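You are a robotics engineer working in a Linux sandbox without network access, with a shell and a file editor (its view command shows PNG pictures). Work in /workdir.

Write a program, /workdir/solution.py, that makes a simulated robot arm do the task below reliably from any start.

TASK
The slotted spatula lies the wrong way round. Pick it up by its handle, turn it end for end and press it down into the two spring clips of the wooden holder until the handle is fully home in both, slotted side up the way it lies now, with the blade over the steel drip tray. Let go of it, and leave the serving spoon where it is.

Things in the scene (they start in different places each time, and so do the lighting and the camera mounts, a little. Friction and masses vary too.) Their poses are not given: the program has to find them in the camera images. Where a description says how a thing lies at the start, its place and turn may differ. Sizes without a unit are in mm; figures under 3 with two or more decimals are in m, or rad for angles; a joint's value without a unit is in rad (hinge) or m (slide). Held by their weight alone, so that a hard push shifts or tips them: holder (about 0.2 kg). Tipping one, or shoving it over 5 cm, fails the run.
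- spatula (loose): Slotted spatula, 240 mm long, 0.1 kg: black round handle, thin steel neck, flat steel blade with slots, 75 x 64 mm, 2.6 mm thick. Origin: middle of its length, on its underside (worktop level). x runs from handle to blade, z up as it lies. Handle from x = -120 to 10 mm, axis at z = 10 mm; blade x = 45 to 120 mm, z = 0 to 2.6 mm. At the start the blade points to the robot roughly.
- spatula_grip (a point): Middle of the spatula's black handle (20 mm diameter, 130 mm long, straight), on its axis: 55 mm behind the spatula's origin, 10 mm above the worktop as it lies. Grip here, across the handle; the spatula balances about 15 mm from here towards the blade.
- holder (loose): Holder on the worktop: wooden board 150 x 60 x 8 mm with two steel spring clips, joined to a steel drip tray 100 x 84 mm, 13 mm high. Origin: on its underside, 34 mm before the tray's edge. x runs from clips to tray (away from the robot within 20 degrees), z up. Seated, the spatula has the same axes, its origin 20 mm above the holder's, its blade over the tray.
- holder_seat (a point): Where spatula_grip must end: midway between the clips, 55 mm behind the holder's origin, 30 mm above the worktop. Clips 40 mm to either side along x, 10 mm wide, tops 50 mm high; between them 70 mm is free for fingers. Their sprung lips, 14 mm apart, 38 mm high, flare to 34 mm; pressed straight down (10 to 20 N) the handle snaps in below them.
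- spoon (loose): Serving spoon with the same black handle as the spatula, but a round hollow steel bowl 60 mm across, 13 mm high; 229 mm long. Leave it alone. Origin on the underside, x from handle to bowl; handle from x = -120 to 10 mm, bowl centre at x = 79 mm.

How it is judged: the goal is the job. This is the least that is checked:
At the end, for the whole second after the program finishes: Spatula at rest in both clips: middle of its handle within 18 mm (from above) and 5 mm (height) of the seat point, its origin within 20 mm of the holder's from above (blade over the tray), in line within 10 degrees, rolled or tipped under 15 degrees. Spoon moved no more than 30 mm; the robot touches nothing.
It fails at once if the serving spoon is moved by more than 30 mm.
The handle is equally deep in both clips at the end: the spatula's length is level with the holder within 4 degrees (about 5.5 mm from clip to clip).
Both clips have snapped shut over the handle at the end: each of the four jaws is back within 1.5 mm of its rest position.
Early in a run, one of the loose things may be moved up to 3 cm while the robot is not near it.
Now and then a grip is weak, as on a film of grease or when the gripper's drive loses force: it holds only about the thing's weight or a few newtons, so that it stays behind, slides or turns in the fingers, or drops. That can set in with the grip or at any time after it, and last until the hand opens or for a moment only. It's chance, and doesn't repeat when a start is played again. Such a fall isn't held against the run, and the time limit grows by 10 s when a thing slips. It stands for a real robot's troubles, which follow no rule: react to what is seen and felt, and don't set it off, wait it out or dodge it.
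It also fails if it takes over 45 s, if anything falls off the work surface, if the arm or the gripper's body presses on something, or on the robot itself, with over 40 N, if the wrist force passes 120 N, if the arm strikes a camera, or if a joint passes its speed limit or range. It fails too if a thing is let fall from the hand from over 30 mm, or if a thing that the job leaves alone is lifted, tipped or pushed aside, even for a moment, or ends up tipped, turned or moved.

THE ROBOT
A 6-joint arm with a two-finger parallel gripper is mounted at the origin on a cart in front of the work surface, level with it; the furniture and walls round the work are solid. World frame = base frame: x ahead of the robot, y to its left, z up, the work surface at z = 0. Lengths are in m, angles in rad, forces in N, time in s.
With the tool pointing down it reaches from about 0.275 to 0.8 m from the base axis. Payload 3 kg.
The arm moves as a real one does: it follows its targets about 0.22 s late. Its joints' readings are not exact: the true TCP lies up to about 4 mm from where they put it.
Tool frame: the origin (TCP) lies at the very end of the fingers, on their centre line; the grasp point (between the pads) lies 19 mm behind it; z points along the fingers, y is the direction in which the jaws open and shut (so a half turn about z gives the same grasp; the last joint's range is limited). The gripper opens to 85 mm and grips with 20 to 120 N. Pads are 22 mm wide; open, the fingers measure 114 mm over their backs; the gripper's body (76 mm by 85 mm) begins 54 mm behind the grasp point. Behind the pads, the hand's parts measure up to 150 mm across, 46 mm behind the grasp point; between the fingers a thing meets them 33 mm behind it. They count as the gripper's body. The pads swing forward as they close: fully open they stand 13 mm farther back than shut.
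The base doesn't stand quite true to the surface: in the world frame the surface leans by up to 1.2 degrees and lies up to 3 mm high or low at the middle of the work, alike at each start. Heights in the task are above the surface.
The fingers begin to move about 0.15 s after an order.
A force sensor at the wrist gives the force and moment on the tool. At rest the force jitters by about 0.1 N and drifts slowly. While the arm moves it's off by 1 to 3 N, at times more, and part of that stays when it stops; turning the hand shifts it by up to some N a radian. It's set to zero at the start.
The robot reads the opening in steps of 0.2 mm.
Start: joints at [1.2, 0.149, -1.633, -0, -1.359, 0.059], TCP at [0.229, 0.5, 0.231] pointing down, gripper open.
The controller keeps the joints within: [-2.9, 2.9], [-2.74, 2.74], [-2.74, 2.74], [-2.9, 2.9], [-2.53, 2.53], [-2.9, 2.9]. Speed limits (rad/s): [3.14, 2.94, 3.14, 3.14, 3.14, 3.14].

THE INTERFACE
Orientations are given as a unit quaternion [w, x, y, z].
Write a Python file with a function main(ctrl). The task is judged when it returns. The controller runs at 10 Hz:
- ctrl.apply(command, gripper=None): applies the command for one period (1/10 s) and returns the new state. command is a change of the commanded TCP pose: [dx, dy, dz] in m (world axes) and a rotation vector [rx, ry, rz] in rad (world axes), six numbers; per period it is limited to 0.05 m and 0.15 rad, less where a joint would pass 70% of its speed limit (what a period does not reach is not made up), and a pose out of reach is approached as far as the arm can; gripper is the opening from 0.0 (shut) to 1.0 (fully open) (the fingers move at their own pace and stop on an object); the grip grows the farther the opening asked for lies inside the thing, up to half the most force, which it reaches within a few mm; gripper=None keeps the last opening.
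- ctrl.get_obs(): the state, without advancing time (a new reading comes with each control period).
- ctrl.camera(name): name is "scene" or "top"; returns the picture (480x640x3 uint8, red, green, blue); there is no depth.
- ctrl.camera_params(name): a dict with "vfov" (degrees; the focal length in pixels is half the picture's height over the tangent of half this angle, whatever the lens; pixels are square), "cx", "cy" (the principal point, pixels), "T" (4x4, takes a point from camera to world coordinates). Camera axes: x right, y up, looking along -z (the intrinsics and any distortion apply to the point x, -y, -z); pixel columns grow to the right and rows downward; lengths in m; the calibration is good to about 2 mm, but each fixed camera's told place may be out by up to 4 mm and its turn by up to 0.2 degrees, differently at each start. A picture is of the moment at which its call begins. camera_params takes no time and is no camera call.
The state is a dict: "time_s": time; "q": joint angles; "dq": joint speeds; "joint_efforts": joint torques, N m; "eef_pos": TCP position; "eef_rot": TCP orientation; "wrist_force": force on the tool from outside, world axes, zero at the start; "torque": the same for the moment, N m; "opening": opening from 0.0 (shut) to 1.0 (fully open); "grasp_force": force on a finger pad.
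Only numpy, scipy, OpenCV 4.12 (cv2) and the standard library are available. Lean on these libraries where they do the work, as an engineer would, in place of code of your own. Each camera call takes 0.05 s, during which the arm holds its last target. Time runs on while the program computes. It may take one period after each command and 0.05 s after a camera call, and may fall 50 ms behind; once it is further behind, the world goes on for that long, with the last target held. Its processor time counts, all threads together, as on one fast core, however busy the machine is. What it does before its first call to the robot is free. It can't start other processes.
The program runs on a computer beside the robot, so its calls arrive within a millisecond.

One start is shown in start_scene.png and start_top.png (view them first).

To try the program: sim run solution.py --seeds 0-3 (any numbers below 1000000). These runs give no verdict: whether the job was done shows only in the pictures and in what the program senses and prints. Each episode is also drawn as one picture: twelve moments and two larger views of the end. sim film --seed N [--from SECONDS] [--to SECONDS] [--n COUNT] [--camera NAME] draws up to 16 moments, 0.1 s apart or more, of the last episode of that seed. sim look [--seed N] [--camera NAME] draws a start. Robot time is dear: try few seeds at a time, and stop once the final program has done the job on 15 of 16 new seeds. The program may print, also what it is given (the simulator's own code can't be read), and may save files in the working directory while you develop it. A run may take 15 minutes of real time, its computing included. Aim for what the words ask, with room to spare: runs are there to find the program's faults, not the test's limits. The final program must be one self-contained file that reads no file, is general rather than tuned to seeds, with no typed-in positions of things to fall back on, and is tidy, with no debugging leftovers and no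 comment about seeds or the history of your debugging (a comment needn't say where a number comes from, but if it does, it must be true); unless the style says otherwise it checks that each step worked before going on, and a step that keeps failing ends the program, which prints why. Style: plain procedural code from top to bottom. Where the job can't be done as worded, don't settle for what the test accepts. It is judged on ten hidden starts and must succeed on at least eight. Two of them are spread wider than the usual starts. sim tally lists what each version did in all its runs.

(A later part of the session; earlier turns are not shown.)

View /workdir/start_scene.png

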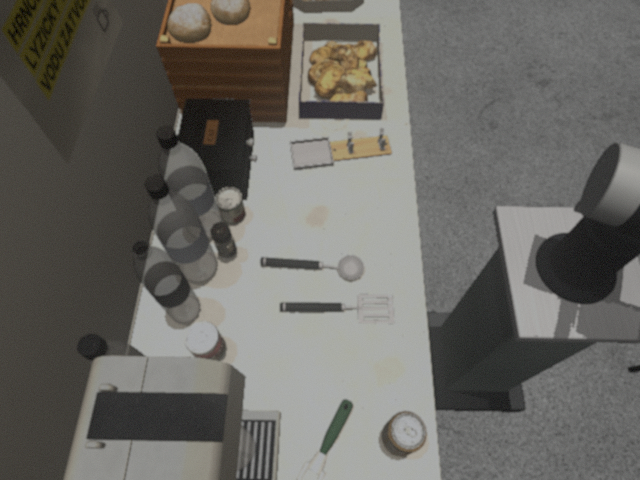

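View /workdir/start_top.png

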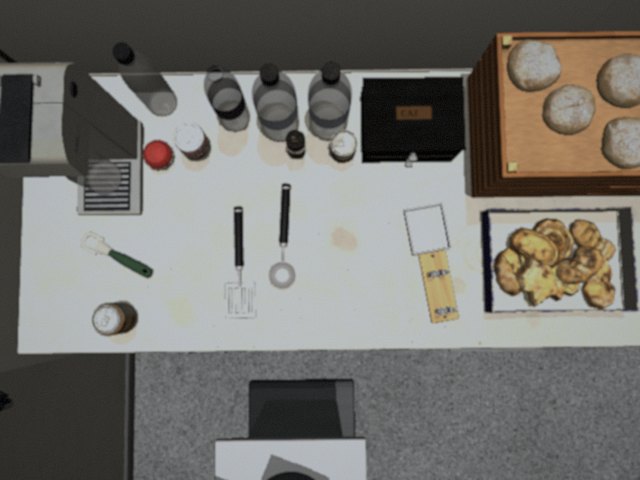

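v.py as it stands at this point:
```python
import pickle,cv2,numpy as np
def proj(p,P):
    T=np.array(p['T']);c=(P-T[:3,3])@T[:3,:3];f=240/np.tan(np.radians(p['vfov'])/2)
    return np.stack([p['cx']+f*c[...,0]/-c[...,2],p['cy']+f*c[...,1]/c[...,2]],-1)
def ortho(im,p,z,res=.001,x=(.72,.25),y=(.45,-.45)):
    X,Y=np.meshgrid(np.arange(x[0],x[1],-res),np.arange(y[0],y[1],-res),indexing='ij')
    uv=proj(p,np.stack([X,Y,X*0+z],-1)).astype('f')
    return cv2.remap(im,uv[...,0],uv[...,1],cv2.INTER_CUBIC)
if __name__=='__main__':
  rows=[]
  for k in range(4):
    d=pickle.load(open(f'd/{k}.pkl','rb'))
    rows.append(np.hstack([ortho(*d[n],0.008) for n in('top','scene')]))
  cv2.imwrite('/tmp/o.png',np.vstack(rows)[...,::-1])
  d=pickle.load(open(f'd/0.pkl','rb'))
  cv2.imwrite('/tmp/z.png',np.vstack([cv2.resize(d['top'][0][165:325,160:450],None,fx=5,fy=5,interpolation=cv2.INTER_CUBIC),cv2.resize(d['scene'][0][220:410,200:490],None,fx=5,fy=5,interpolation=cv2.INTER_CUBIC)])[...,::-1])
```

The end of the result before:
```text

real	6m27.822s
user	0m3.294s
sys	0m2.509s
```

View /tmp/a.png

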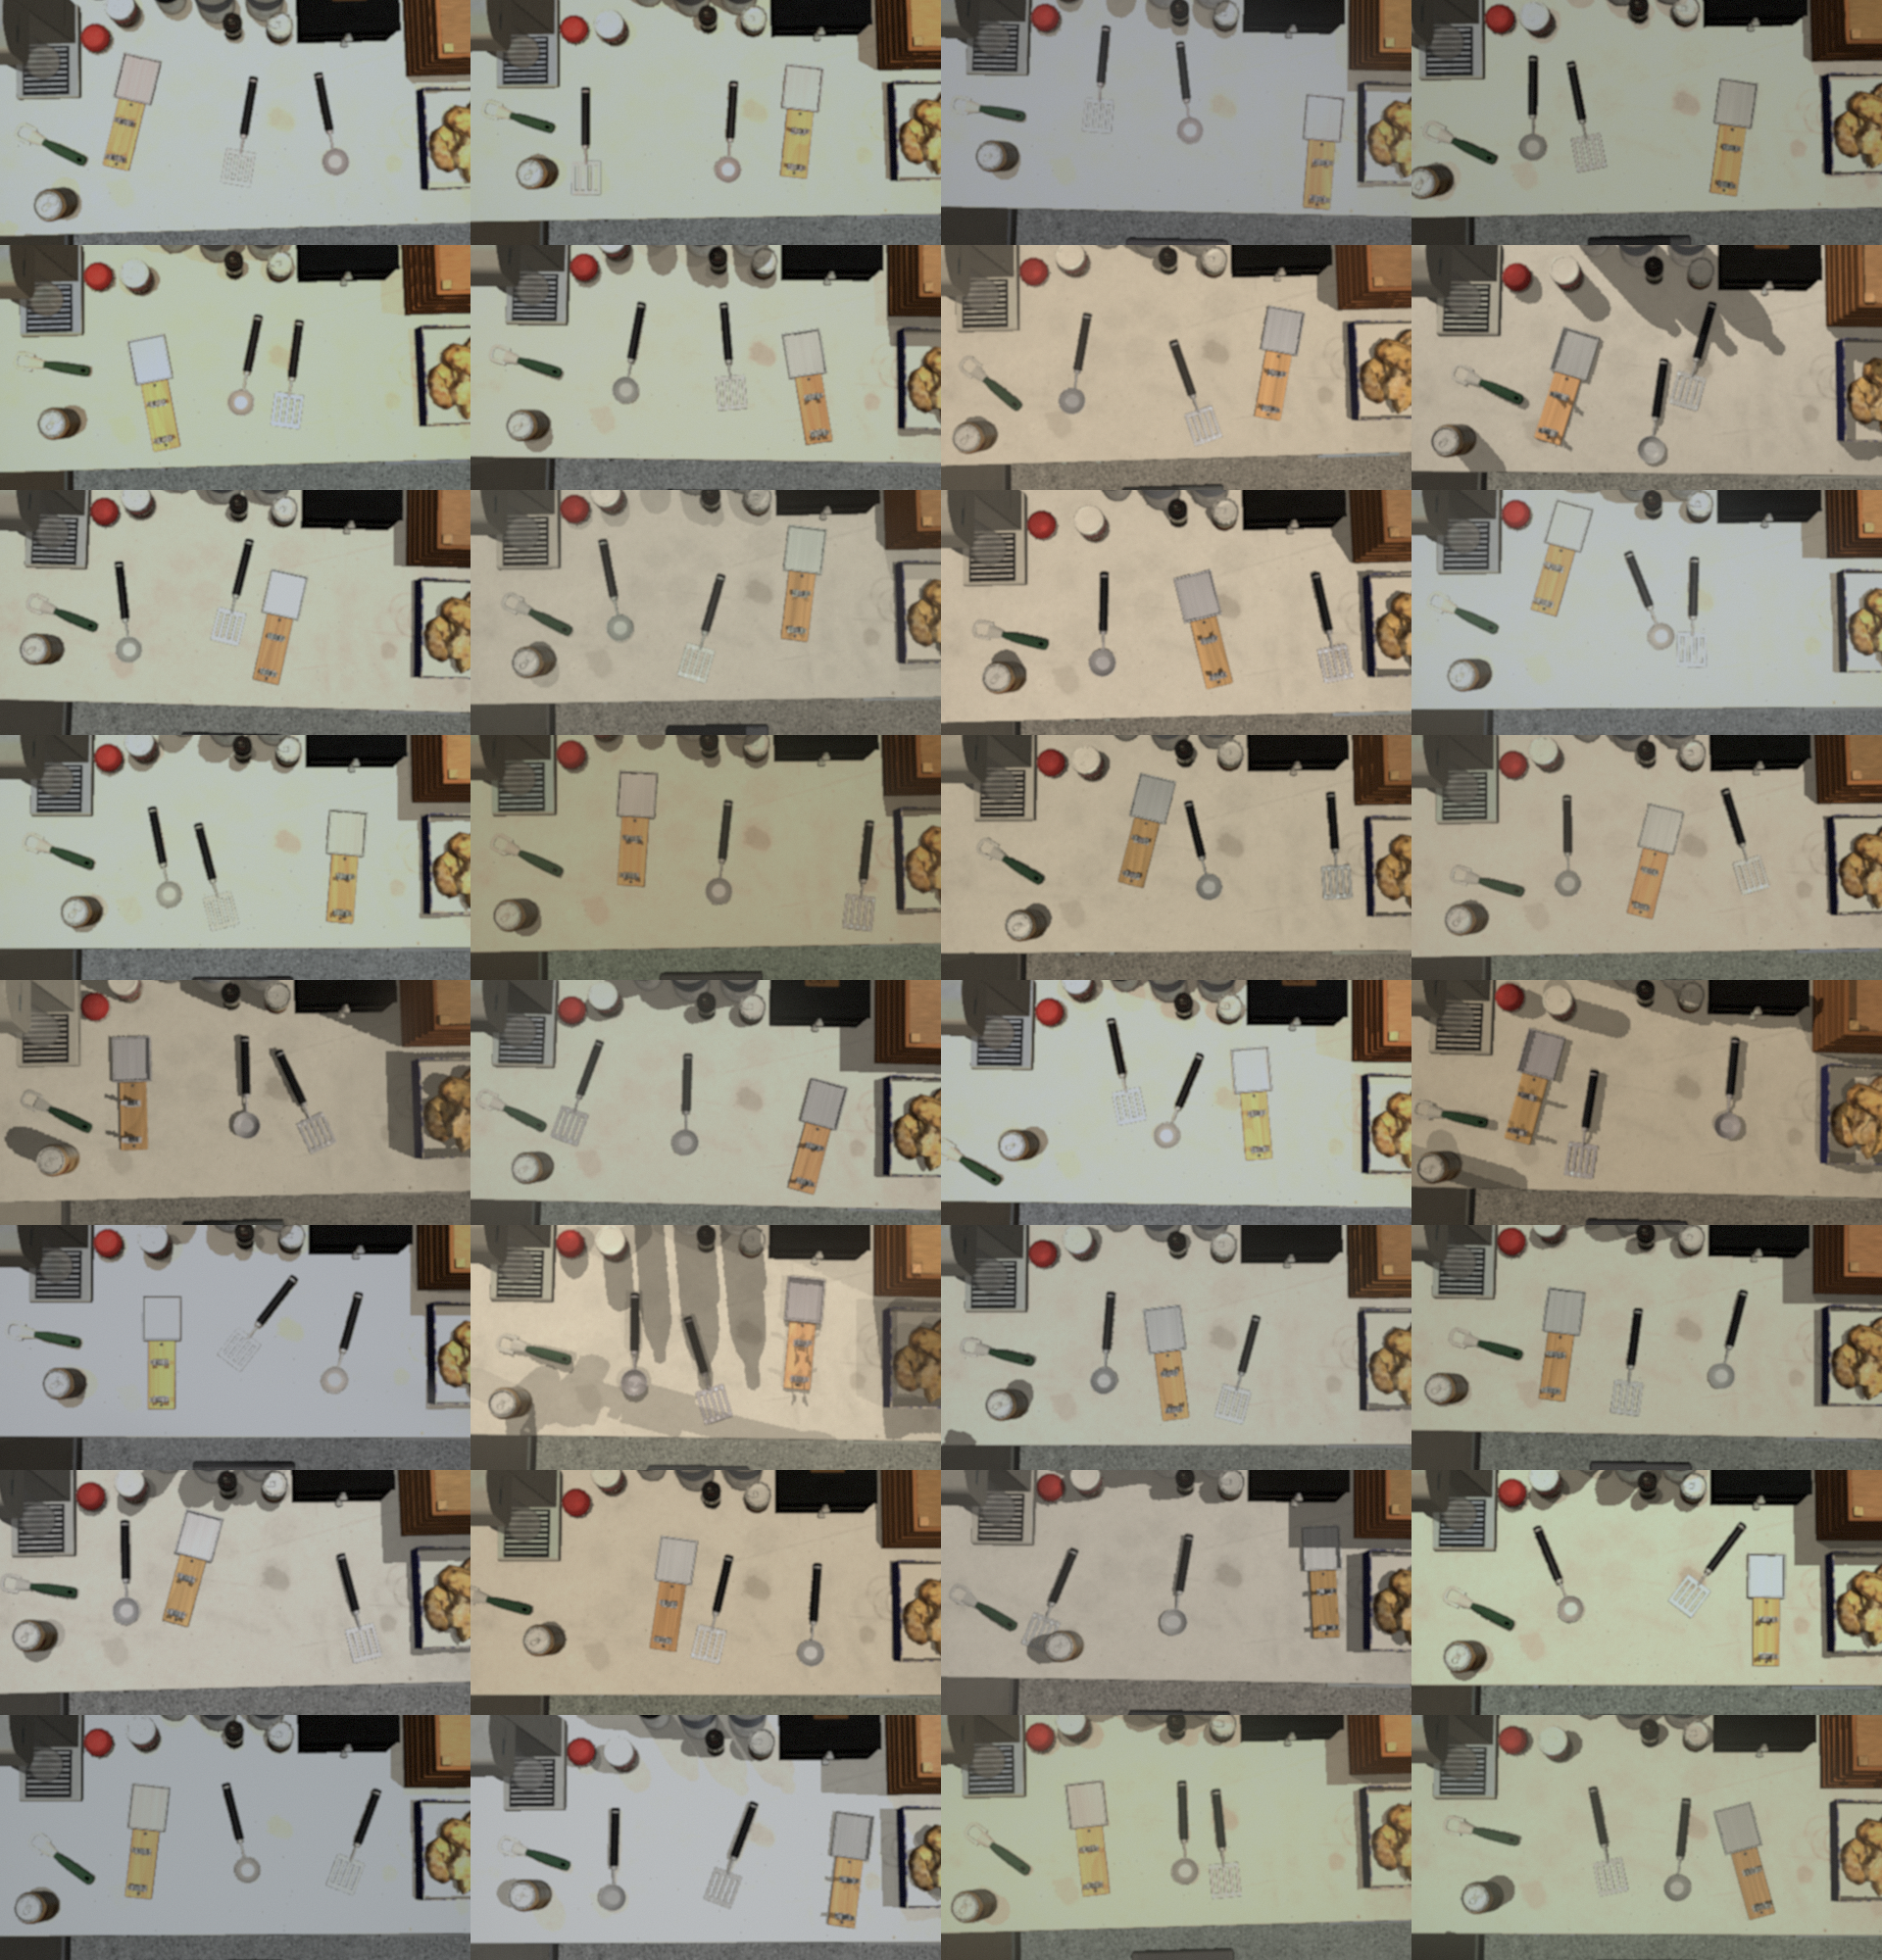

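```bash
cd /workdir; cat > reg.py <<'E'
import pickle,cv2,numpy as np
sift=cv2.SIFT_create(contrastThreshold=0.015)
D=[pickle.load(open(f'd/{k}.pkl','rb')) for k in range(4)]
def g(im): return cv2.equalizeHist(cv2.cvtColor(im,cv2.COLOR_RGB2GRAY))
F=np.diag([1,-1,-1.])
out={}
for n in('top','scene'):
    refs=[sift.detectAndCompute(g(d[n][0]),None) for d in D]
    p0=D[0][n][1]; f=240/np.tan(np.radians(p0['vfov'])/2); K=np.array([[f,0,p0['cx']],[0,f,p0['cy']],[0,0,1]])
    for s in range(36):
        im=cv2.imread(f'L/{n}_{s}.png')[...,::-1].copy(); k,de=sift.detectAndCompute(g(im),None)
        P=[];U=[]
        for d,(kr,dr) in zip(D,refs):
            T=d[n][1]['T']
            for a,b in cv2.BFMatcher().knnMatch(de,dr,2):
                if a.distance<.75*b.distance:
                    r=T[:3,:3]@F@np.linalg.solve(K,[*kr[a.trainIdx].pt,1]); X=T[:3,3]+r*(0.06-T[2,3])/r[2]
                    if X[0]>.33: P.append(X);U.append(k[a.queryIdx].pt)
        R0=F@p0['T'][:3,:3].T
        ok,rv,tv,inl=cv2.solvePnPRansac(np.array(P),np.array(U),K,None,cv2.Rodrigues(R0)[0],(-R0@p0['T'][:3,3]).reshape(3,1),True,300,3)
        R=cv2.Rodrigues(rv)[0];T=np.eye(4);T[:3,:3]=R.T@F;T[:3,3]=-R.T@tv.ravel()
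        out.setdefault(s,{})[n]=(im,dict(p0,T=T)); print(n,s,len(inl),T[:3,3].round(3),end=' | ')
for k,d in enumerate(D): out[100+k]={n:d[n] for n in('top','scene')}
pickle.dump(out,open('set.pkl','wb'))
E
python3 reg.py
cat > per.py <<'E'
import cv2
import numpy as np
from scipy.optimize import minimize
cv2.setNumThreads(1)
UP = np.array([0.0, 0.0, 1.0])

def make_view(image, params, shift=np.zeros(3)):
    rgb = cv2.GaussianBlur(image.astype(np.float32), (0, 0), 0.5) + 8
    T = np.array(params["T"])
    return {"light": np.log(rgb.max(axis=2)), "wood": np.log(rgb[..., 0] / rgb[..., 2]),
            "eye": T[:3, 3] + shift, "axes": T[:3, :3], "cx": params["cx"], "cy": params["cy"],
            "f": image.shape[0] / 2 / np.tan(np.radians(params["vfov"]) / 2)}

def sample(view, layer, points):
    c = ((points - view["eye"]) @ view["axes"]).astype(np.float32)
    u = view["cx"] - view["f"] * c[..., 0] / c[..., 2]
    v = view["cy"] + view["f"] * c[..., 1] / c[..., 2]
    return cv2.remap(view[layer], u.astype(np.float32), v.astype(np.float32), cv2.INTER_LINEAR, borderMode=cv2.BORDER_REPLICATE)
E
cat > prof.py <<'E'
from per import *
import pickle
d=pickle.load(open('d/2.pkl','rb'))
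for k in (2,3):
  d=pickle.load(open(f'd/{k}.pkl','rb'))
  from v import ortho
  cv2.imwrite(f'/tmp/p{k}.png',np.hstack([ortho(*d[n],0.008,res=.0004,x=(.70,.33),y=(-.02,-.38)) for n in('top','scene')])[...,::-1])
E
python3 prof.py
```

View /tmp/p3.png

```text
top 0 2336 [ 0.471 -0.049  1.365] | top 1 2131 [ 0.502 -0.057  1.363] | top 2 2029 [ 0.493 -0.07   1.39 ] | top 3 2264 [ 0.483 -0.065  1.383] | top 4 441 [ 0.533 -0.064  1.37 ] | top 5 384 [ 0.505 -0.076  1.397] | top 6 387 [ 0.532 -0.049  1.389] | top 7 496 [ 0.531 -0.051  1.368] | top 8 379 [ 0.5   -0.074  1.381] | top 9 269 [4.850e-01 1.000e-03 1.358e+00] | top 10 862 [ 0.512 -0.062  1.396] | top 11 353 [ 0.52  -0.051  1.37 ] | top 12 638 [ 0.513 -0.079  1.391] | top 13 778 [ 0.504 -0.055  1.364] | top 14 584 [ 0.543 -0.086  1.369] | top 15 270 [ 0.355 -0.06   1.336] | top 16 465 [ 0.454 -0.031  1.38 ] | top 17 643 [ 0.493 -0.039  1.36 ] | top 18 598 [ 0.431 -0.048  1.382] | top 19 604 [ 0.485 -0.045  1.393] | top 20 214 [ 0.485 -0.06   1.383] | top 21 451 [ 0.551 -0.067  1.398] | top 22 455 [ 0.549 -0.054  1.399] | top 23 483 [ 0.491 -0.078  1.393] | top 24 275 [ 0.558 -0.061  1.378] | top 25 282 [ 0.529 -0.051  1.392] | top 26 576 [ 0.544 -0.093  1.389] | top 27 606 [ 0.479 -0.075  1.392] | top 28 590 [ 0.51  -0.058  1.37 ] | top 29 1032 [ 0.492 -0.063  1.38 ] | top 30 304 [ 0.534 -0.038  1.399] | top 31 542 [ 0.444 -0.062  1.38 ] | top 32 464 [ 0.491 -0.054  1.386] | top 33 305 [ 0.538 -0.064  1.385] | top 34 464 [ 0.56  -0.064  1.379] | top 35 694 [ 0.513 -0.047  1.378] | scene 0 73 [0.551 0.421 0.959] | scene 1 120 [0.581 0.43  0.966] | scene 2 94 [0.522 0.307 1.087] | scene 3 118 [0.623 0.667 0.795] | scene 4 36 [0.549 0.263 1.132] | scene 5 35 [0.586 0.125 1.231] | scene 6 41 [0.49  0.524 0.918] | scene 7 83 [0.419 0.504 0.875] | scene 8 40 [0.648 0.64  0.772] | scene 9 49 [0.581 0.557 0.79 ] | scene 10 55 [0.465 0.501 0.824] | scene 11 35 [0.581 0.236 1.112] | scene 12 55 [0.402 0.488 0.914] | scene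 13 48 [0.558 0.259 1.126] | scene 14 34 [0.578 0.229 1.063] | scene 15 27 [ 0.54  -0.009  1.334] | scene 16 50 [0.304 0.518 0.82 ] | scene 17 76 [0.455 0.539 0.819] | scene 18 55 [0.548 0.396 1.003] | scene 19 74 [0.436 0.32  1.072] | scene 20 23 [0.548 0.292 1.023] | scene 21 54 [0.417 0.544 0.785] | scene 22 33 [0.33  0.548 0.852] | scene 23 44 [0.518 0.339 0.997] | scene 24 30 [0.594 0.387 1.016] | scene 25 39 [ 0.483 -0.141  1.332] | scene 26 44 [0.59  0.413 0.989] | scene 27 43 [0.551 0.4   1.008] | scene 28 42 [0.562 0.414 1.018] | scene 29 61 [0.53  0.374 1.055] | scene 30 51 [0.558 0.424 0.997] | scene 31 26 [0.539 0.062 1.189] | scene 32 44 [0.556 0.067 1.221] | scene 33 24 [0.59  0.234 1.114] | scene 34 50 [0.561 0.616 0.702] | scene 35 37 [0.43  0.491 0.884] |
```

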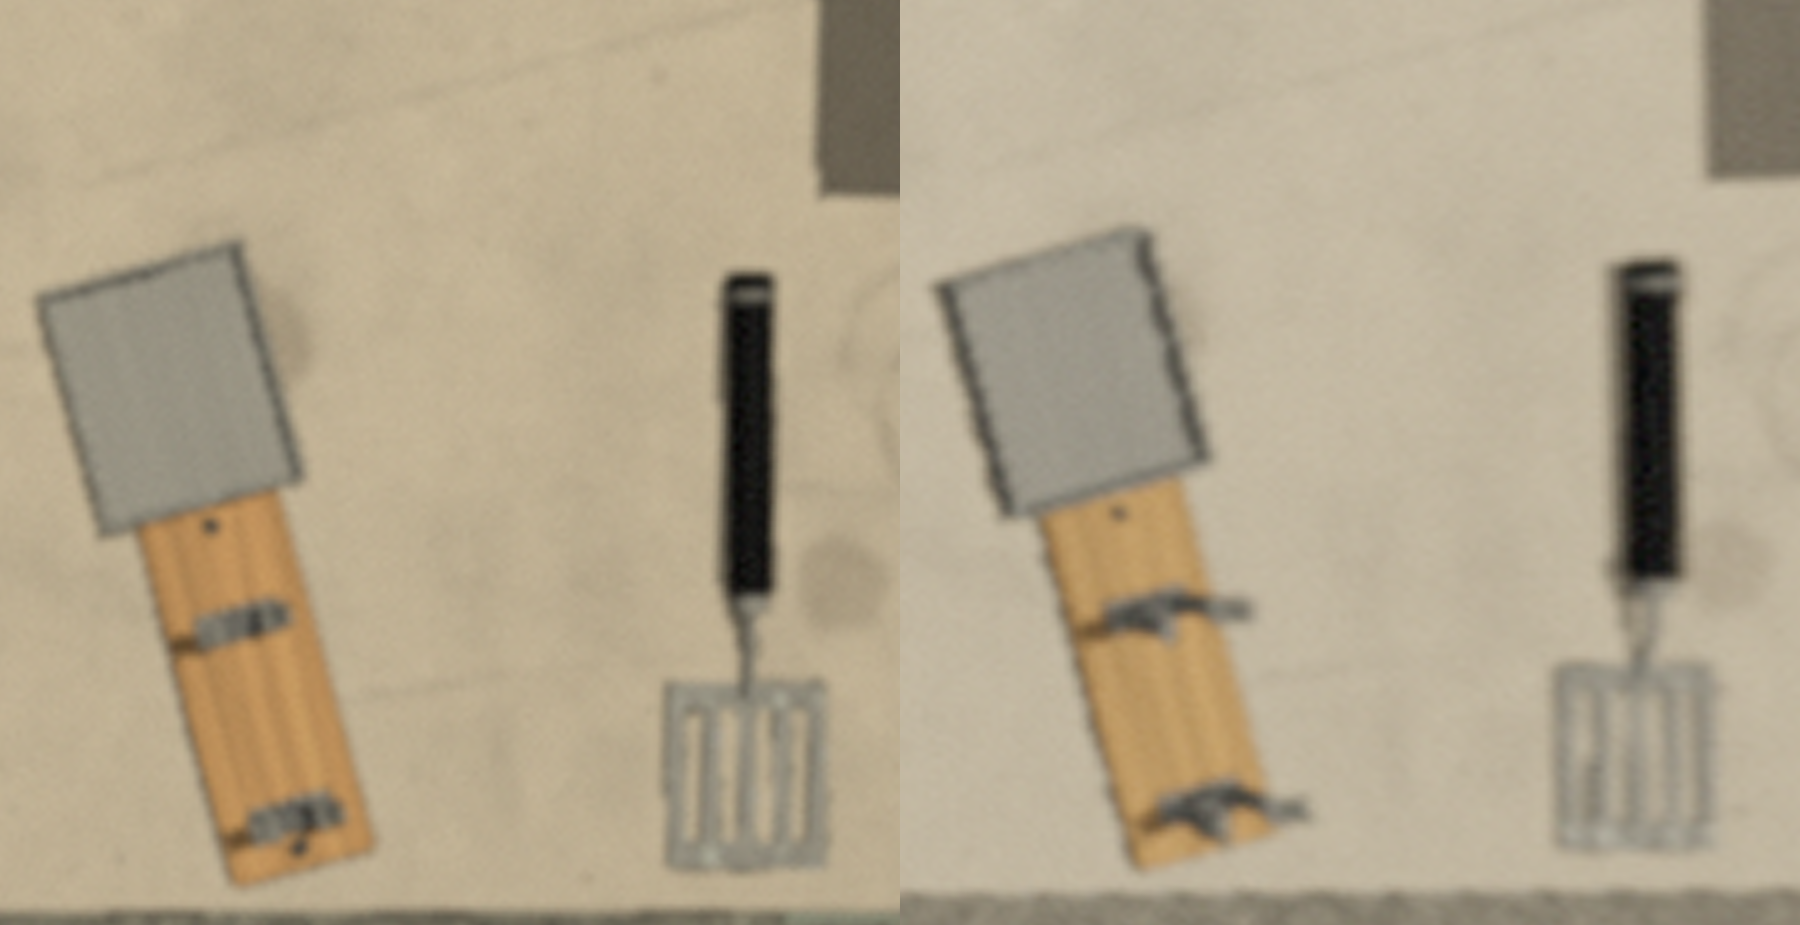

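```bash
cd /workdir; python3 - <<'E'
s=open('reg.py').read()
a=s.index("        ok,rv,tv,inl"); b=s.index("        R=cv2.Rod")
s=s[:a]+"""        from scipy.optimize import least_squares
        P=np.array(P);U=np.array(U);r0=cv2.Rodrigues(R0)[0].ravel();c0=np.mean([d[n][1]['T'][:3,3] for d in D],0)
        H,m=cv2.findHomography(P[:,:2].copy(),U,cv2.RANSAC,4);m=m.ravel()>0;inl=P[m]
        def res(x):
            R=cv2.Rodrigues(x[:3])[0];c=(P[m]-x[3:])@R.T@K.T
            return np.r_[(c[:,:2]/c[:,2:]-U[m]).ravel(),(x[3:]-c0)*200]
        x=least_squares(res,np.r_[r0,c0],loss='soft_l1').x;rv=x[:3];tv=-cv2.Rodrigues(rv)[0]@x[3:]
"""+s[b:]
open('reg.py','w').write(s)
E
python3 reg.py | tr '|' '\n' | tail -37 | tr '\n' '|'
cat >> per.py <<'E'

def axes_of(poses):
    """Forward and left unit vectors of poses (x, y, z, yaw, pitch); pitch lifts the front."""
    yaw, pitch = poses[..., 3], poses[..., 4]
    forward = np.stack([np.cos(yaw) * np.cos(pitch), np.sin(yaw) * np.cos(pitch), np.sin(pitch)], -1)
    return forward, np.stack([-np.sin(yaw), np.cos(yaw), 0 * yaw], -1)

def spots(poses, along, across, left=None):
    forward, level_left = axes_of(poses)
    left = level_left if left is None else left
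    return poses[:, None, :3] + along[:, None] * forward[:, None] + across[:, None] * left[:, None]

def outline(half_length, half_width, stations, end_stations, gap):
    """Rows (along, across, step along, step across) on a rectangle's edge; the step points out."""
    sides = [(s, k * half_width, 0, k * gap) for k in (1, -1) for s in stations]
    ends = [(k * half_length, t, k * gap, 0) for k in (1, -1) for t in end_stations]
    return np.array(sides + ends).T

HANDLE_EDGE = outline(0.065, 0.010, np.linspace(-0.048, 0.06, 13), np.linspace(-0.005, 0.005, 3), 0.0025)
BOARD_EDGE = outline(0.075, 0.030, np.linspace(-0.07, 0.07, 15), np.linspace(-0.024, 0.024, 7), 0.003)

def handle_score(view, poses):
    s, t, ds, dt = HANDLE_EDGE
    left = np.cross(view["eye"] - poses[:, :3], axes_of(poses)[0])
    left /= np.linalg.norm(left, axis=1, keepdims=True)
    inner = sample(view, "light", spots(poses, s - ds, t - dt, left))
    outer = sample(view, "light", spots(poses, s + ds, t + dt, left))
    return np.tanh(np.maximum(outer - inner, 0)).mean(axis=1)

def board_score(view, poses):
    s, t, ds, dt = BOARD_EDGE
    forward, left = axes_of(poses[:1])
    facing = (ds[:, None] * forward + dt[:, None] * left) @ (view["eye"] - poses[0, :3]) > 0
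    drop = np.outer(facing & (ds <= 0), 0.008 * UP)
    inner = sample(view, "wood", spots(poses, s - ds, t - dt) - drop)
    outer = sample(view, "wood", spots(poses, s + ds, t + dt) - drop)
    return np.tanh(np.maximum(inner - outer, 0) * 1.5).mean(axis=1)

def fit(score, views, pose, spans, rounds=5):
    """Grid search round a pose, halving the grid; spans are (along, across, z, yaw, pitch)."""
    count = 5
    grid = np.stack(np.meshgrid(*[np.linspace(-w, w, count if w else 1) for w in spans]), -1).reshape(-1, 5)
    for _ in range(rounds):
        c, s = np.cos(pose[3]), np.sin(pose[3])
        poses = pose + grid
        poses[:, :2] = pose[:2] + grid[:, :2] @ [[c, s], [-s, c]]
        scores = np.mean([score(view, poses) for view in views], axis=0)
        pose = poses[scores.argmax()]
        grid = grid / 2
    return pose, float(scores.max())

def plan_grid(z, cell):
    x, y = np.meshgrid(np.arange(0.28, 0.80, cell), np.arange(-0.50, 0.50, cell), indexing="ij")
    return np.stack([x, y, np.full_like(x, z)], -1)

def find_bars(view, layer, sign, z, length, width, yaws, count):
    """The best places for a bar that differs from both its flanks all along its length."""
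    cell = 0.003
    grid = plan_grid(z, cell)
    plan = cv2.GaussianBlur(sign * sample(view, layer, grid), (0, 0), width / 7 / cell)
    def moved(image, offset):
        return cv2.warpAffine(image, np.array([[1, 0, -offset[1] / cell], [0, 1, -offset[0] / cell]]), image.shape[::-1], flags=cv2.INTER_NEAREST, borderMode=cv2.BORDER_REPLICATE)
    scores = []
    for yaw in yaws:
        forward, left = np.array([np.cos(yaw), np.sin(yaw)]), np.array([-np.sin(yaw), np.cos(yaw)])
        ridge = plan - np.maximum(moved(plan, 0.85 * width * left), moved(plan, -0.85 * width * left))
        parts = np.array([moved(ridge, s * length * forward) for s in np.linspace(-0.42, 0.42, 9)])
        scores.append(parts.mean(axis=0) - 0.5 * parts.std(axis=0))
    scores = np.array(scores)
    best = scores.max(axis=0)
    poses = []
    for _ in range(count):
        i, j = np.unravel_index(best.argmax(), best.shape)
        poses.append(np.r_[grid[i, j], yaws[scores[:, i, j].argmax()], 0])
        cv2.circle(best, (int(j), int(i)), int(0.035 / cell), -9, -1)
    return poses

def slot_score(view, pose):
    """Strength of the stripes that the slots make across the blade."""
    s, t = np.meshgrid(np.linspace(0.118, 0.160, 12), np.arange(-0.034, 0.0345, 0.001), indexing="ij")
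    patch = sample(view, "light", spots(pose[None], s.ravel(), t.ravel()) - 0.008 * UP).reshape(s.shape)
    patch = patch - cv2.GaussianBlur(patch, (0, 0), 4, sigmaY=0.1)
    profile = np.median(patch, axis=0)
    halves = [abs((profile * np.exp(2j * np.pi * t[0] / 0.014))[abs(t[0] - c) < 0.0135].mean()) for c in (-0.014, 0, 0.014)]
    return min(halves)

def ring_score(view, pose):
    s = np.array([-0.056, -0.046, 0.056, 0.046])
    a, b, c, d = sample(view, "light", spots(pose[None], s, 0 * s))[0]
    return (a - b) - (c - d)

def bowl_score(view, pose):
    a = np.linspace(0, 2 * np.pi, 32, endpoint=False)
    best = 0
    rings = [sample(view, "light", spots(pose[None], 0.134 + r * np.cos(a), r * np.sin(a)))[0] for r in (0.026, 0.034)]
    return np.percentile(rings[1] - rings[0], 30)
E
cat > t.py <<'E'
from per import *
import pickle,time
S=pickle.load(open('set.pkl','rb'))
np.set_printoptions(precision=3,suppress=True,linewidth=200)
for k,d in S.items():
    print('==',k)
    for n in('top','scene'):
        t=time.time()
        v=make_view(*d[n])
        b=find_bars(v,'wood',1,.008,.15,.06,np.arange(-.8,.81,.1),1)[0]
        b,sc=fit(board_score,[v],b,(.012,.008,0,.1,0))
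        o=f'{n[:3]} B{b[[0,1,3]]} {sc:.2f}'
        for h in find_bars(v,'light',-1,.01,.13,.02,np.arange(-1.57,1.57,.1),3):
            h,sc=fit(handle_score,[v],h,(.012,.004,0,.08,0),3)
            if ring_score(v,h)<0: h[3]+=np.pi
            h,sc=fit(handle_score,[v],h,(.004,.002,0,.03,0),3)
            o+=f' |{h[[0,1,3]]} s{sc:.2f} r{ring_score(v,h):.2f} sl{slot_score(v,h)*100:.1f} b{bowl_score(v,h):.2f}'
        print(o,f'{time.time()-t:.2f}')
E
python3 t.py
```

```text
 scene 0 1240 [0.568 0.42  0.96 ] | scene 1 1113 [0.58  0.438 0.965] | scene 2 1157 [0.562 0.417 0.972] | scene 3 1230 [0.565 0.427 0.976] | scene 4 532 [0.566 0.448 0.975] | scene 5 504 [0.582 0.441 0.967] | scene 6 488 [0.564 0.446 0.99 ] | scene 7 562 [0.579 0.428 0.943] | scene 8 474 [0.556 0.451 0.957] | scene 9 557 [0.581 0.447 0.967] | scene 10 569 [0.582 0.438 0.95 ] | scene 11 330 [0.556 0.45  0.968] | scene 12 569 [0.558 0.43  0.985] | scene 13 759 [0.576 0.435 0.963] | scene 14 530 [0.582 0.432 0.961] | scene 15 440 [0.576 0.451 0.929] | scene 16 582 [0.555 0.432 0.949] | scene 17 641 [0.57  0.423 0.963] | scene 18 830 [0.553 0.435 0.982] | scene 19 776 [0.554 0.418 0.971] | scene 20 260 [0.582 0.435 0.947] | scene 21 525 [0.543 0.436 0.985] | scene 22 436 [0.572 0.451 0.949] | scene 23 452 [0.557 0.418 0.955] | scene 24 492 [0.575 0.43  0.962] | scene 25 320 [0.574 0.42  0.958] | scene 26 587 [0.575 0.448 0.956] | scene 27 657 [0.566 0.442 0.989] | scene 28 611 [0.543 0.44  0.98 ] | scene 29 725 [0.543 0.43  1.007] | scene 30 579 [0.541 0.437 0.976] | scene 31 364 [0.557 0.429 0.942] | scene 32 581 [0.568 0.419 0.959] | scene 33 350 [0.569 0.441 0.951] | scene 34 536 [0.563 0.413 0.969] | scene 35 519 [0.581 0.442 0.948] | == 0
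top B[ 0.817  0.288 -0.013] 0.20 |[0.613 0.178 2.639] s0.77 r1.41 sl0.2 b0.30 |[0.636 0.074 3.328] s0.77 r1.31 sl1.3 b-0.03 |[ 0.601  0.184 -0.506] s0.70 r1.46 sl0.0 b-0.01 0.24
sce B[ 0.495 -0.266 -0.275] 0.30 |[0.607 0.177 2.645] s0.54 r0.53 sl0.0 b0.19 |[0.629 0.073 3.328] s0.53 r0.55 sl2.1 b-0.06 |[0.392 0.484 4.555] s0.41 r0.00 sl0.0 b-0.00 0.24
== 1
top B[ 0.811  0.29  -0.05 ] 0.19 |[0.558 0.216 3.162] s0.73 r1.30 sl0.1 b0.36 |[ 0.527 -0.319  3.145] s0.76 r1.20 sl3.3 b-0.10 |[ 0.563 -0.421  3.133] s0.53 r0.03 sl1.1 b-0.00 0.18
sce B[ 0.431 -0.126  0.275] 0.35 |[0.561 0.212 3.169] s0.73 r1.26 sl0.0 b0.31 |[ 0.533 -0.317  3.167] s0.62 r0.83 sl1.7 b-0.03 |[0.548 0.212 3.164] s0.62 r-1.39 sl0.0 b-0.01 0.25
== 2
top B[0.817 0.294 0.084] 0.21 |[ 0.563 -0.255  3.172] s0.74 r1.04 sl0.2 b0.25 |[ 0.628 -0.067  2.822] s0.71 r1.15 sl2.6 b-0.06 |[ 0.613 -0.062 -0.312] s0.64 r1.12 sl0.0 b-0.00 0.25
sce B[ 0.473  0.224 -0.238] 0.45 |[ 0.625 -0.062  2.825] s0.63 r1.06 sl1.5 b-0.03 |[ 0.56  -0.247  3.175] s0.58 r0.78 sl0.1 b0.17 |[ 0.612 -0.058 -0.31 ] s0.60 r1.14 sl0.1 b-0.01 0.24
== 3
top B[0.813 0.292 0.141] 0.19 |[ 0.622 -0.243  2.665] s0.73 r0.88 sl0.3 b-0.02 |[0.546 0.145 3.038] s0.73 r0.98 sl0.2 b0.38 |[ 0.566 -0.43   3.127] s0.54 r0.03 sl3.2 b-0.00 0.20
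sce B[ 0.503 -0.07   0.05 ] 0.35 |[ 0.624 -0.239  2.652] s0.67 r1.04 sl2.2 b-0.04 |[0.546 0.147 3.045] s0.73 r1.05 sl0.2 b0.32 |[ 0.612 -0.232 -0.477] s0.64 r1.08 sl0.1 b-0.02 0.20
== 4
top B[0.813 0.296 0.162] 0.22 |[ 0.611 -0.214  3.299] s0.73 r1.22 sl0.2 b0.29 |[ 0.607 -0.05   2.942] s0.73 r1.24 sl0.1 b-0.02 |[ 0.566 -0.427  3.125] s0.55 r0.08 sl2.9 b-0.00 0.19
sce B[ 0.551  0.226 -0.247] 0.43 |[ 0.608 -0.047  2.938] s0.53 r0.63 sl0.8 b-0.02 |[ 0.611 -0.21   3.313] s0.51 r0.62 sl0.0 b0.13 |[ 0.597 -0.212  0.16 ] s0.46 r0.77 sl0.0 b-0.01 0.17
== 5
top B[0.816 0.296 0.166] 0.22 |[0.568 0.259 3.142] s0.73 r1.21 sl0.2 b-0.04 |[ 0.578 -0.07   3.055] s0.73 r1.16 sl0.3 b0.23 |[ 0.566 -0.426  3.127] s0.53 r0.06 sl2.0 b-0.00 0.20
sce B[ 0.498 -0.215 -0.103] 0.36 |[ 0.576 -0.07   3.078] s0.66 r1.14 sl0.1 b0.12 |[0.566 0.257 3.155] s0.73 r1.13 sl0.5 b-0.01 |[ 0.563 -0.069 -0.07 ] s0.61 r1.25 sl0.0 b-0.00 0.21
== 6
top B[0.816 0.293 0.137] 0.18 |[0.688 0.151 3.072] s0.60 r0.79 sl0.6 b-0.01 |[ 0.654 -0.029  3.278] s0.58 r0.74 sl0.2 b0.18 |[ 0.567 -0.426  0.016] s0.41 r0.06 sl3.0 b-0.00 0.21
sce B[ 0.428 -0.332 -0.081] 0.30 |[0.684 0.154 3.082] s0.59 r0.84 sl0.2 b-0.01 |[ 0.651 -0.026  3.278] s0.55 r0.80 sl0.1 b0.11 |[ 0.671  0.155 -0.064] s0.54 r0.83 sl0.1 b-0.01 0.20
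== 7
top B[0.814 0.295 0.119] 0.21 |[0.619 0.215 3.118] s0.77 r1.10 sl0.4 b0.37 |[0.605 0.121 3.322] s0.75 r1.18 sl0.8 b-0.04 |[ 0.564 -0.425  3.144] s0.65 r0.01 sl3.3 b0.00 0.20
sce B[ 0.449 -0.209 -0.159] 0.33 |[0.622 0.21  3.122] s0.61 r0.69 sl0.2 b0.27 |[0.607 0.117 3.322] s0.60 r0.62 sl1.5 b-0.02 |[0.595 0.115 0.174] s0.55 r0.79 sl0.0 b-0.00 0.21
== 8
top B[ 0.814  0.28  -0.194] 0.22 |[ 0.591 -0.153  2.982] s0.72 r1.19 sl0.7 b-0.02 |[ 0.607 -0.058  2.912] s0.73 r1.09 sl0.2 b0.18 |[ 0.565 -0.428  0.006] s0.56 r-0.00 sl4.0 b-0.08 0.21
sce B[0.456 0.151 0.166] 0.36 |[ 0.591 -0.147  2.962] s0.50 r0.67 sl0.8 b0.01 |[ 0.606 -0.053  2.915] s0.51 r0.67 sl0.1 b0.09 |[ 0.578 -0.145 -0.177] s0.46 r0.72 sl0.0 b-0.00 0.23
== 9
top B[0.815 0.295 0.116] 0.21 |[0.624 0.163 2.975] s0.74 r1.32 sl0.2 b0.24 |[ 0.624 -0.038  3.242] s0.72 r1.16 sl0.4 b-0.01 |[ 0.565 -0.426  3.132] s0.52 r0.12 sl3.6 b-0.00 0.24
sce B[ 0.451 -0.237  0.194] 0.36 |[ 0.621 -0.037  3.263] s0.69 r1.21 sl1.5 b-0.04 |[0.62  0.163 2.992] s0.71 r1.18 sl0.1 b0.18 |[ 0.608 -0.038  0.109] s0.64 r1.40 sl0.1 b-0.11 0.23
== 10
top B[0.815 0.293 0.141] 0.16 |[0.606 0.178 2.955] s0.59 r0.67 sl0.2 b0.33 |[ 0.541 -0.045  3.454] s0.62 r0.70 sl1.1 b-0.04 |[ 0.567 -0.428 -0.004] s0.51 r0.02 sl2.1 b-0.03 0.23
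sce B[ 0.494 -0.247 -0.194] 0.32 |[0.606 0.176 2.952] s0.51 r0.51 sl0.1 b0.27 |[ 0.54  -0.045  3.458] s0.47 r0.37 sl1.8 b-0.06 |[0.488 0.344 0.856] s0.45 r0.04 sl0.0 b-0.00 0.25
== 11
top B[0.815 0.294 0.119] 0.19 |[ 0.524 -0.035  3.002] s0.72 r1.46 sl0.1 b0.01 |[ 0.652 -0.132  2.868] s0.69 r1.30 sl2.0 b-0.04 |[ 0.524 -0.035 -0.132] s0.71 r-1.47 sl0.0 b-0.01 0.26
sce B[ 0.478  0.187 -0.284] 0.46 |[ 0.524 -0.034  3.004] s0.67 r1.22 sl0.1 b0.06 |[ 0.652 -0.13   2.872] s0.62 r1.25 sl0.9 b-0.03 |[ 0.637 -0.126 -0.26 ] s0.60 r1.15 sl0.2 b-0.08 0.26
== 12
top B[0.815 0.294 0.125] 0.21 |[0.59  0.239 3.302] s0.73 r1.53 sl0.1 b0.25 |[ 0.649 -0.032  2.928] s0.72 r1.25 sl0.5 b-0.01 |[ 0.563 -0.422  3.142] s0.55 r0.11 sl1.1 b-0.00 0.26
sce B[ 0.465 -0.105 -0.194] 0.31 |[ 0.648 -0.031  2.928] s0.70 r1.36 sl0.9 b-0.02 |[0.585 0.238 3.302] s0.77 r1.21 sl0.2 b0.22 |[ 0.648 -0.031 -0.212] s0.68 r-1.36 sl0.6 b0.00 0.26
== 13
top B[0.814 0.294 0.141] 0.15 |[0.633 0.213 3.325] s0.62 r0.74 sl0.2 b0.23 |[ 0.566 -0.426  0.013] s0.51 r0.01 sl0.3 b-0.01 |[ 0.551 -0.019  2.842] s0.62 r0.71 sl0.3 b-0.00 0.23
sce B[ 0.541 -0.204 -0.128] 0.38 |[0.631 0.213 3.332] s0.75 r1.12 sl0.1 b0.23 |[ 0.552 -0.018  2.852] s0.72 r1.33 sl1.3 b-0.01 |[0.618 0.21  0.19 ] s0.68 r1.39 sl0.1 b-0.01 0.24
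== 14
top B[ 0.815  0.287 -0.013] 0.18 |[ 0.578 -0.326  3.325] s0.77 r1.07 sl1.6 b-0.07 |[0.592 0.15  3.094] s0.73 r1.14 sl0.2 b0.35 |[ 0.565 -0.426  3.129] s0.51 r-0.02 sl0.9 b-0.00 0.22
sce B[ 0.474 -0.085  0.219] 0.29 |[ 0.578 -0.322  3.324] s0.45 r0.33 sl1.4 b-0.03 |[0.591 0.15  3.122] s0.47 r0.42 sl0.2 b0.20 |[ 0.577 -0.322  0.195] s0.45 r-0.37 sl0.0 b-0.01 0.19
== 15
top B[ 0.816  0.281 -0.163] 0.17 |[ 0.602 -0.106  3.098] s0.59 r0.66 sl0.8 b-0.03 |[ 0.566 -0.425  0.   ] s0.44 r0.07 sl2.8 b-0.02 |[0.62  0.014 3.515] s0.59 r0.68 sl0.1 b0.15 0.17
sce B[ 0.618  0.2   -0.275] 0.43 |[ 0.6   -0.104  3.108] s0.60 r1.09 sl1.4 b0.01 |[0.616 0.014 3.525] s0.63 r1.09 sl0.1 b0.07 |[ 0.585 -0.103 -0.041] s0.58 r0.80 sl0.0 b-0.00 0.21
== 16
top B[0.814 0.293 0.131] 0.22 |[0.591 0.173 3.339] s0.72 r1.27 sl0.2 b0.22 |[0.554 0.066 3.398] s0.73 r1.37 sl0.3 b-0.01 |[ 0.565 -0.424  3.12 ] s0.54 r0.04 sl0.8 b-0.00 0.20
sce B[ 0.472 -0.235 -0.113] 0.36 |[0.558 0.067 3.378] s0.67 r1.12 sl1.1 b-0.02 |[0.582 0.169 0.18 ] s0.64 r1.13 sl0.0 b-0.00 |[0.544 0.064 0.238] s0.63 r1.13 sl0.0 b-0.00 0.18
== 17
top B[0.815 0.295 0.116] 0.17 |[ 0.543 -0.356  3.005] s0.62 r0.66 sl1.3 b-0.04 |[ 0.595 -0.05   3.012] s0.60 r0.69 sl0.3 b0.27 |[ 0.565 -0.426  0.01 ] s0.49 r0.08 sl4.1 b-0.04 0.17
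sce B[ 0.549  0.151 -0.078] 0.45 |[ 0.593 -0.05   3.007] s0.68 r1.42 sl0.2 b0.21 |[ 0.542 -0.352  3.003] s0.61 r1.19 sl1.1 b-0.04 |[ 0.592 -0.05  -0.126] s0.66 r-1.39 sl0.0 b-0.10 0.24
== 18
top B[0.816 0.291 0.069] 0.19 |[ 0.627 -0.349  3.192] s0.74 r1.21 sl1.8 b-0.06 |[ 0.612 -0.041  3.372] s0.74 r1.30 sl0.3 b0.38 |[ 0.568 -0.428  3.117] s0.53 r0.01 sl2.2 b-0.00 0.20
sce B[ 0.558  0.084 -0.25 ] 0.34 |[ 0.626 -0.345  3.188] s0.57 r0.82 sl1.1 b-0.01 |[ 0.61  -0.04   3.373] s0.56 r0.59 sl0.1 b0.23 |[ 0.613 -0.346  0.048] s0.53 r0.90 sl0.4 b-0.02 0.25
== 19
top B[0.814 0.293 0.134] 0.15 |[ 0.638 -0.209  3.415] s0.74 r1.26 sl0.7 b-0.03 |[ 0.565 -0.425  3.14 ] s0.60 r-0.02 sl1.1 b-0.00 |[ 0.479 -0.425  3.155] s0.60 r0.07 sl0.1 b-0.03 0.24
sce B[ 0.492 -0.014 -0.266] 0.39 |[0.629 0.163 3.128] s0.74 r1.33 sl0.2 b0.30 |[ 0.637 -0.207  3.398] s0.68 r1.12 sl1.8 b-0.02 |[ 0.635 -0.207  0.256] s0.67 r-1.32 sl0.0 b-0.09 0.29
== 20
top B[ 0.815  0.287 -0.016] 0.19 |[ 0.628 -0.047  3.148] s0.70 r1.30 sl0.3 b-0.16 |[ 0.599 -0.147  3.554] s0.68 r1.27 sl2.3 b-0.06 |[ 0.613 -0.047  0.004] s0.62 r1.43 sl0.0 b-0.04 0.27
sce B[0.519 0.199 0.016] 0.45 |[ 0.625 -0.048  3.162] s0.62 r1.20 sl0.1 b-0.22 |[ 0.597 -0.147  3.574] s0.62 r1.08 sl2.0 b0.00 |[ 0.584 -0.154  0.43 ] s0.55 r1.52 sl0.0 b-0.00 0.21
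== 21
top B[0.815 0.295 0.122] 0.14 |[ 0.563 -0.423  3.142] s0.50 r-0.01 sl0.7 b0.01 |[ 0.476 -0.423  0.   ] s0.47 r-0.02 sl0.4 b-0.01 |[ 0.55  -0.424 -0.02 ] s0.44 r0.06 sl2.8 b-0.01 0.26
sce B[ 0.447 -0.253 -0.266] 0.35 |[0.609 0.021 3.128] s0.64 r1.12 sl0.1 b0.23 |[0.638 0.238 2.825] s0.71 r1.01 sl2.1 b-0.06 |[ 0.595  0.022 -0.016] s0.59 r1.24 sl0.0 b-0.00 0.27
== 22
top B[0.815 0.295 0.156] 0.22 |[0.692 0.132 3.365] s0.74 r1.26 sl0.8 b-0.02 |[ 0.616 -0.034  2.759] s0.74 r1.23 sl0.2 b0.20 |[ 0.566 -0.426 -0.005] s0.51 r0.06 sl1.4 b-0.10 0.28
sce B[ 0.517 -0.183  0.094] 0.27 |[0.691 0.129 3.365] s0.50 r0.67 sl0.3 b0.00 |[ 0.618 -0.034  2.755] s0.47 r0.63 sl0.1 b0.12 |[0.691 0.129 0.224] s0.50 r-0.70 sl0.0 b-0.00 0.21
== 23
top B[ 0.816  0.281 -0.184] 0.20 |[0.544 0.097 3.012] s0.72 r1.33 sl2.9 b-0.02 |[ 0.626 -0.22   3.065] s0.70 r1.25 sl0.0 b-0.01 |[0.543 0.097 3.014] s0.72 r1.34 sl2.9 b-0.02 0.20
sce B[ 0.517  0.237 -0.234] 0.43 |[ 0.621 -0.217  3.048] s0.49 r0.73 sl0.1 b0.05 |[0.541 0.097 3.004] s0.53 r0.77 sl1.5 b-0.03 |[0.495 0.382 4.504] s0.46 r0.43 sl0.6 b-0.03 0.20
== 24
top B[0.814 0.295 0.162] 0.22 |[ 0.64  -0.09   2.482] s0.75 r1.11 sl0.5 b-0.01 |[ 0.565 -0.425 -0.01 ] s0.57 r0.05 sl4.7 b-0.07 |[ 0.594 -0.252  2.862] s0.73 r1.11 sl0.1 b0.11 0.22
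sce B[0.472 0.161 0.012] 0.48 |[ 0.628 -0.083 -0.64 ] s0.63 r1.43 sl0.0 b-0.01 |[ 0.593 -0.251  2.879] s0.65 r1.22 sl0.0 b0.06 |[ 0.639 -0.092  2.495] s0.65 r1.40 sl0.6 b-0.00 0.21
== 25
top B[0.815 0.295 0.125] 0.15 |[0.593 0.136 3.164] s0.57 r0.69 sl0.2 b-0.05 |[ 0.544 -0.001  3.462] s0.48 r0.42 sl1.8 b-0.06 |[0.58  0.135 0.03 ] s0.52 r0.84 sl1.2 b-0.09 0.21
sce B[ 0.52  -0.232 -0.072] 0.35 |[ 0.542 -0.002  3.462] s0.72 r1.23 sl2.1 b-0.05 |[0.592 0.135 3.152] s0.72 r1.46 sl0.1 b-0.04 |[ 0.528 -0.006  0.318] s0.65 r1.20 sl0.2 b-0.01 0.20
== 26
top B[0.816 0.292 0.091] 0.20 |[0.614 0.135 3.058] s0.67 r0.85 sl0.0 b0.34 |[ 0.56  -0.177  2.872] s0.64 r0.75 sl0.3 b-0.01 |[ 0.566 -0.428 -0.004] s0.46 r0.04 sl0.3 b-0.07 0.18
sce B[ 0.468 -0.009  0.128] 0.39 |[0.612 0.134 3.082] s0.70 r1.12 sl0.2 b0.29 |[ 0.56  -0.176  2.893] s0.64 r1.07 sl1.8 b-0.01 |[ 0.599  0.135 -0.064] s0.64 r1.24 sl0.0 b-0.00 0.18
== 27
top B[0.815 0.295 0.122] 0.21 |[0.556 0.003 3.025] s0.75 r1.34 sl1.0 b-0.02 |[ 0.602 -0.225  2.902] s0.74 r1.27 sl0.3 b0.25 |[ 0.563 -0.424  0.   ] s0.50 r0.19 sl2.6 b-0.02 0.17
sce B[ 0.481  0.175 -0.097] 0.45 |[0.553 0.003 3.039] s0.70 r1.41 sl1.5 b-0.04 |[ 0.604 -0.223  2.92 ] s0.64 r1.10 sl0.2 b0.14 |[ 0.54   0.004 -0.107] s0.65 r1.38 sl0.0 b-0.00 0.19
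== 28
top B[0.815 0.294 0.125] 0.21 |[0.647 0.211 3.152] s0.76 r1.31 sl0.3 b0.25 |[ 0.561 -0.275  3.355] s0.74 r1.25 sl1.0 b-0.03 |[ 0.515 -0.424  3.102] s0.46 r-0.01 sl0.0 b-0.02 0.18
sce B[ 0.552  0.082 -0.278] 0.34 |[0.645 0.209 3.138] s0.58 r0.75 sl0.1 b0.19 |[ 0.56  -0.271  3.35 ] s0.47 r0.47 sl1.1 b-0.00 |[0.562 0.377 4.545] s0.40 r0.15 sl0.0 b-0.00 0.19
== 29
top B[0.813 0.293 0.134] 0.20 |[ 0.564 -0.25   3.054] s0.75 r1.43 sl0.3 b0.30 |[ 0.583 -0.044  2.912] s0.73 r1.47 sl0.4 b-0.02 |[ 0.566 -0.427  0.014] s0.61 r0.08 sl3.1 b-0.03 0.22
sce B[ 0.509  0.079 -0.138] 0.40 |[ 0.564 -0.245  3.049] s0.65 r1.36 sl0.1 b0.17 |[ 0.584 -0.042  2.908] s0.69 r1.42 sl1.2 b-0.02 |[ 0.583 -0.043  2.903] s0.69 r1.43 sl1.2 b-0.03 0.21
== 30
top B[0.814 0.291 0.078] 0.15 |[ 0.6   -0.018  2.985] s0.58 r0.80 sl0.2 b0.09 |[0.568 0.251 2.772] s0.63 r0.78 sl1.5 b-0.05 |[ 0.565 -0.422  3.125] s0.51 r0.06 sl0.8 b-0.00 0.22
sce B[ 0.513 -0.33   0.044] 0.33 |[ 0.601 -0.019  2.975] s0.60 r1.17 sl0.3 b-0.01 |[ 0.556  0.252 -0.37 ] s0.63 r1.29 sl0.0 b-0.00 |[ 0.587 -0.017 -0.162] s0.56 r1.14 sl0.0 b-0.04 0.23
== 31
top B[0.813 0.294 0.125] 0.21 |[ 0.645 -0.196  2.502] s0.72 r0.90 sl0.9 b-0.01 |[0.63  0.205 3.552] s0.74 r1.19 sl0.1 b0.17 |[ 0.564 -0.425  0.02 ] s0.51 r0.11 sl3.1 b0.02 0.26
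sce B[ 0.457 -0.281 -0.016] 0.29 |[ 0.647 -0.194  2.484] s0.49 r0.52 sl0.7 b-0.01 |[0.629 0.201 3.542] s0.50 r0.58 sl0.2 b0.13 |[ 0.635 -0.185 -0.65 ] s0.48 r0.57 sl0.3 b-0.02 0.27
== 32
top B[0.814 0.296 0.166] 0.21 |[ 0.598 -0.314  2.772] s0.74 r1.46 sl0.8 b-0.01 |[ 0.61  -0.014  3.389] s0.74 r1.36 sl0.3 b0.28 |[ 0.566 -0.425  3.113] s0.57 r0.03 sl1.1 b-0.00 0.25
sce B[ 0.496  0.184 -0.113] 0.45 |[ 0.61  -0.015  3.389] s0.69 r1.20 sl0.1 b0.17 |[ 0.598 -0.311  2.758] s0.62 r1.17 sl1.1 b0.00 |[ 0.596 -0.018  0.233] s0.63 r1.51 sl0.0 b-0.00 0.25
== 33
top B[0.816 0.291 0.062] 0.21 |[0.573 0.208 3.122] s0.71 r1.19 sl0.2 b0.27 |[ 0.587 -0.082  2.775] s0.70 r1.25 sl2.3 b-0.04 |[ 0.564 -0.424  3.108] s0.47 r0.04 sl2.5 b-0.00 0.23
sce B[ 0.448 -0.3   -0.15 ] 0.31 |[0.576 0.203 3.115] s0.48 r0.58 sl0.2 b0.13 |[ 0.589 -0.081  2.775] s0.44 r0.41 sl1.6 b-0.02 |[ 0.563  0.204 -0.03 ] s0.44 r0.65 sl0.0 b-0.02 0.24
== 34
top B[0.814 0.294 0.128] 0.15 |[ 0.594 -0.028  3.149] s0.57 r0.58 sl0.2 b0.24 |[ 0.573 -0.106  3.215] s0.57 r0.63 sl0.6 b-0.02 |[ 0.566 -0.427  0.01 ] s0.43 r-0.01 sl2.5 b-0.02 0.25
sce B[0.487 0.175 0.091] 0.37 |[ 0.593 -0.026  3.162] s0.49 r0.42 sl0.1 b0.12 |[ 0.572 -0.104  3.209] s0.46 r0.47 sl1.2 b-0.01 |[ 0.581 -0.027  0.01 ] s0.44 r0.57 sl0.0 b-0.01 0.22
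== 35
top B[0.816 0.295 0.134] 0.14 |[0.6   0.094 3.348] s0.56 r0.48 sl1.3 b-0.03 |[ 0.574 -0.094  3.032] s0.57 r0.47 sl0.3 b0.32 |[ 0.567 -0.426  0.004] s0.48 r0.03 sl5.2 b-0.08 0.20
sce B[ 0.45  -0.252  0.275] 0.31 |[0.596 0.091 3.36 ] s0.69 r1.18 sl2.6 b-0.08 |[ 0.571 -0.094  3.059] s0.69 r1.24 sl0.1 b0.27 |[0.598 0.091 0.224] s0.66 r-1.06 sl0.0 b-0.00 0.21
== 100
top B[0.817 0.295 0.081] 0.21 |[ 0.563 -0.255  3.175] s0.74 r1.03 sl0.2 b0.27 |[ 0.628 -0.066  2.825] s0.71 r1.16 sl2.6 b-0.07 |[ 0.55  -0.255  0.038] s0.68 r1.51 sl0.0 b-0.00 0.25
sce B[ 0.473  0.224 -0.241] 0.46 |[ 0.625 -0.061  2.829] s0.63 r1.10 sl1.6 b-0.04 |[ 0.56  -0.246  3.178] s0.58 r0.64 sl0.1 b0.16 |[ 0.628 -0.062  2.833] s0.59 r0.37 sl1.5 b-0.02 0.20
== 101
top B[ 0.818  0.288 -0.013] 0.20 |[0.613 0.178 2.632] s0.77 r1.39 sl0.3 b0.27 |[0.637 0.074 3.328] s0.77 r1.30 sl1.3 b-0.03 |[ 0.567 -0.426  3.133] s0.56 r0.03 sl3.6 b-0.00 0.25
sce B[ 0.493 -0.266 -0.281] 0.29 |[0.606 0.177 2.645] s0.54 r0.58 sl0.0 b0.19 |[0.628 0.073 3.328] s0.53 r0.58 sl2.1 b-0.05 |[0.392 0.493 1.414] s0.41 r0.00 sl4.1 b-0.00 0.26
== 102
top B[0.813 0.287 0.05 ] 0.19 |[ 0.621 -0.243  2.662] s0.73 r0.88 sl0.3 b-0.01 |[0.545 0.144 3.035] s0.73 r0.99 sl0.3 b0.38 |[ 0.565 -0.43   3.127] s0.55 r0.03 sl3.2 b-0.00 0.25
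sce B[ 0.504 -0.071  0.047] 0.35 |[ 0.624 -0.24   2.659] s0.67 r0.95 sl2.1 b-0.05 |[0.547 0.146 3.045] s0.74 r0.88 sl0.2 b0.33 |[ 0.625 -0.24   2.658] s0.67 r0.88 sl2.1 b-0.04 0.23
== 103
top B[ 0.811  0.287 -0.113] 0.19 |[0.558 0.216 3.162] s0.73 r1.29 sl0.1 b0.35 |[ 0.527 -0.319  3.145] s0.76 r1.20 sl3.3 b-0.09 |[ 0.561 -0.421  0.01 ] s0.52 r0.02 sl3.2 b-0.04 0.24
sce B[ 0.431 -0.126  0.269] 0.34 |[0.562 0.212 3.168] s0.73 r1.30 sl0.1 b0.31 |[ 0.533 -0.317  3.154] s0.62 r0.88 sl1.6 b-0.04 |[0.548 0.212 0.023] s0.67 r1.44 sl0.0 b0.00 0.24
```

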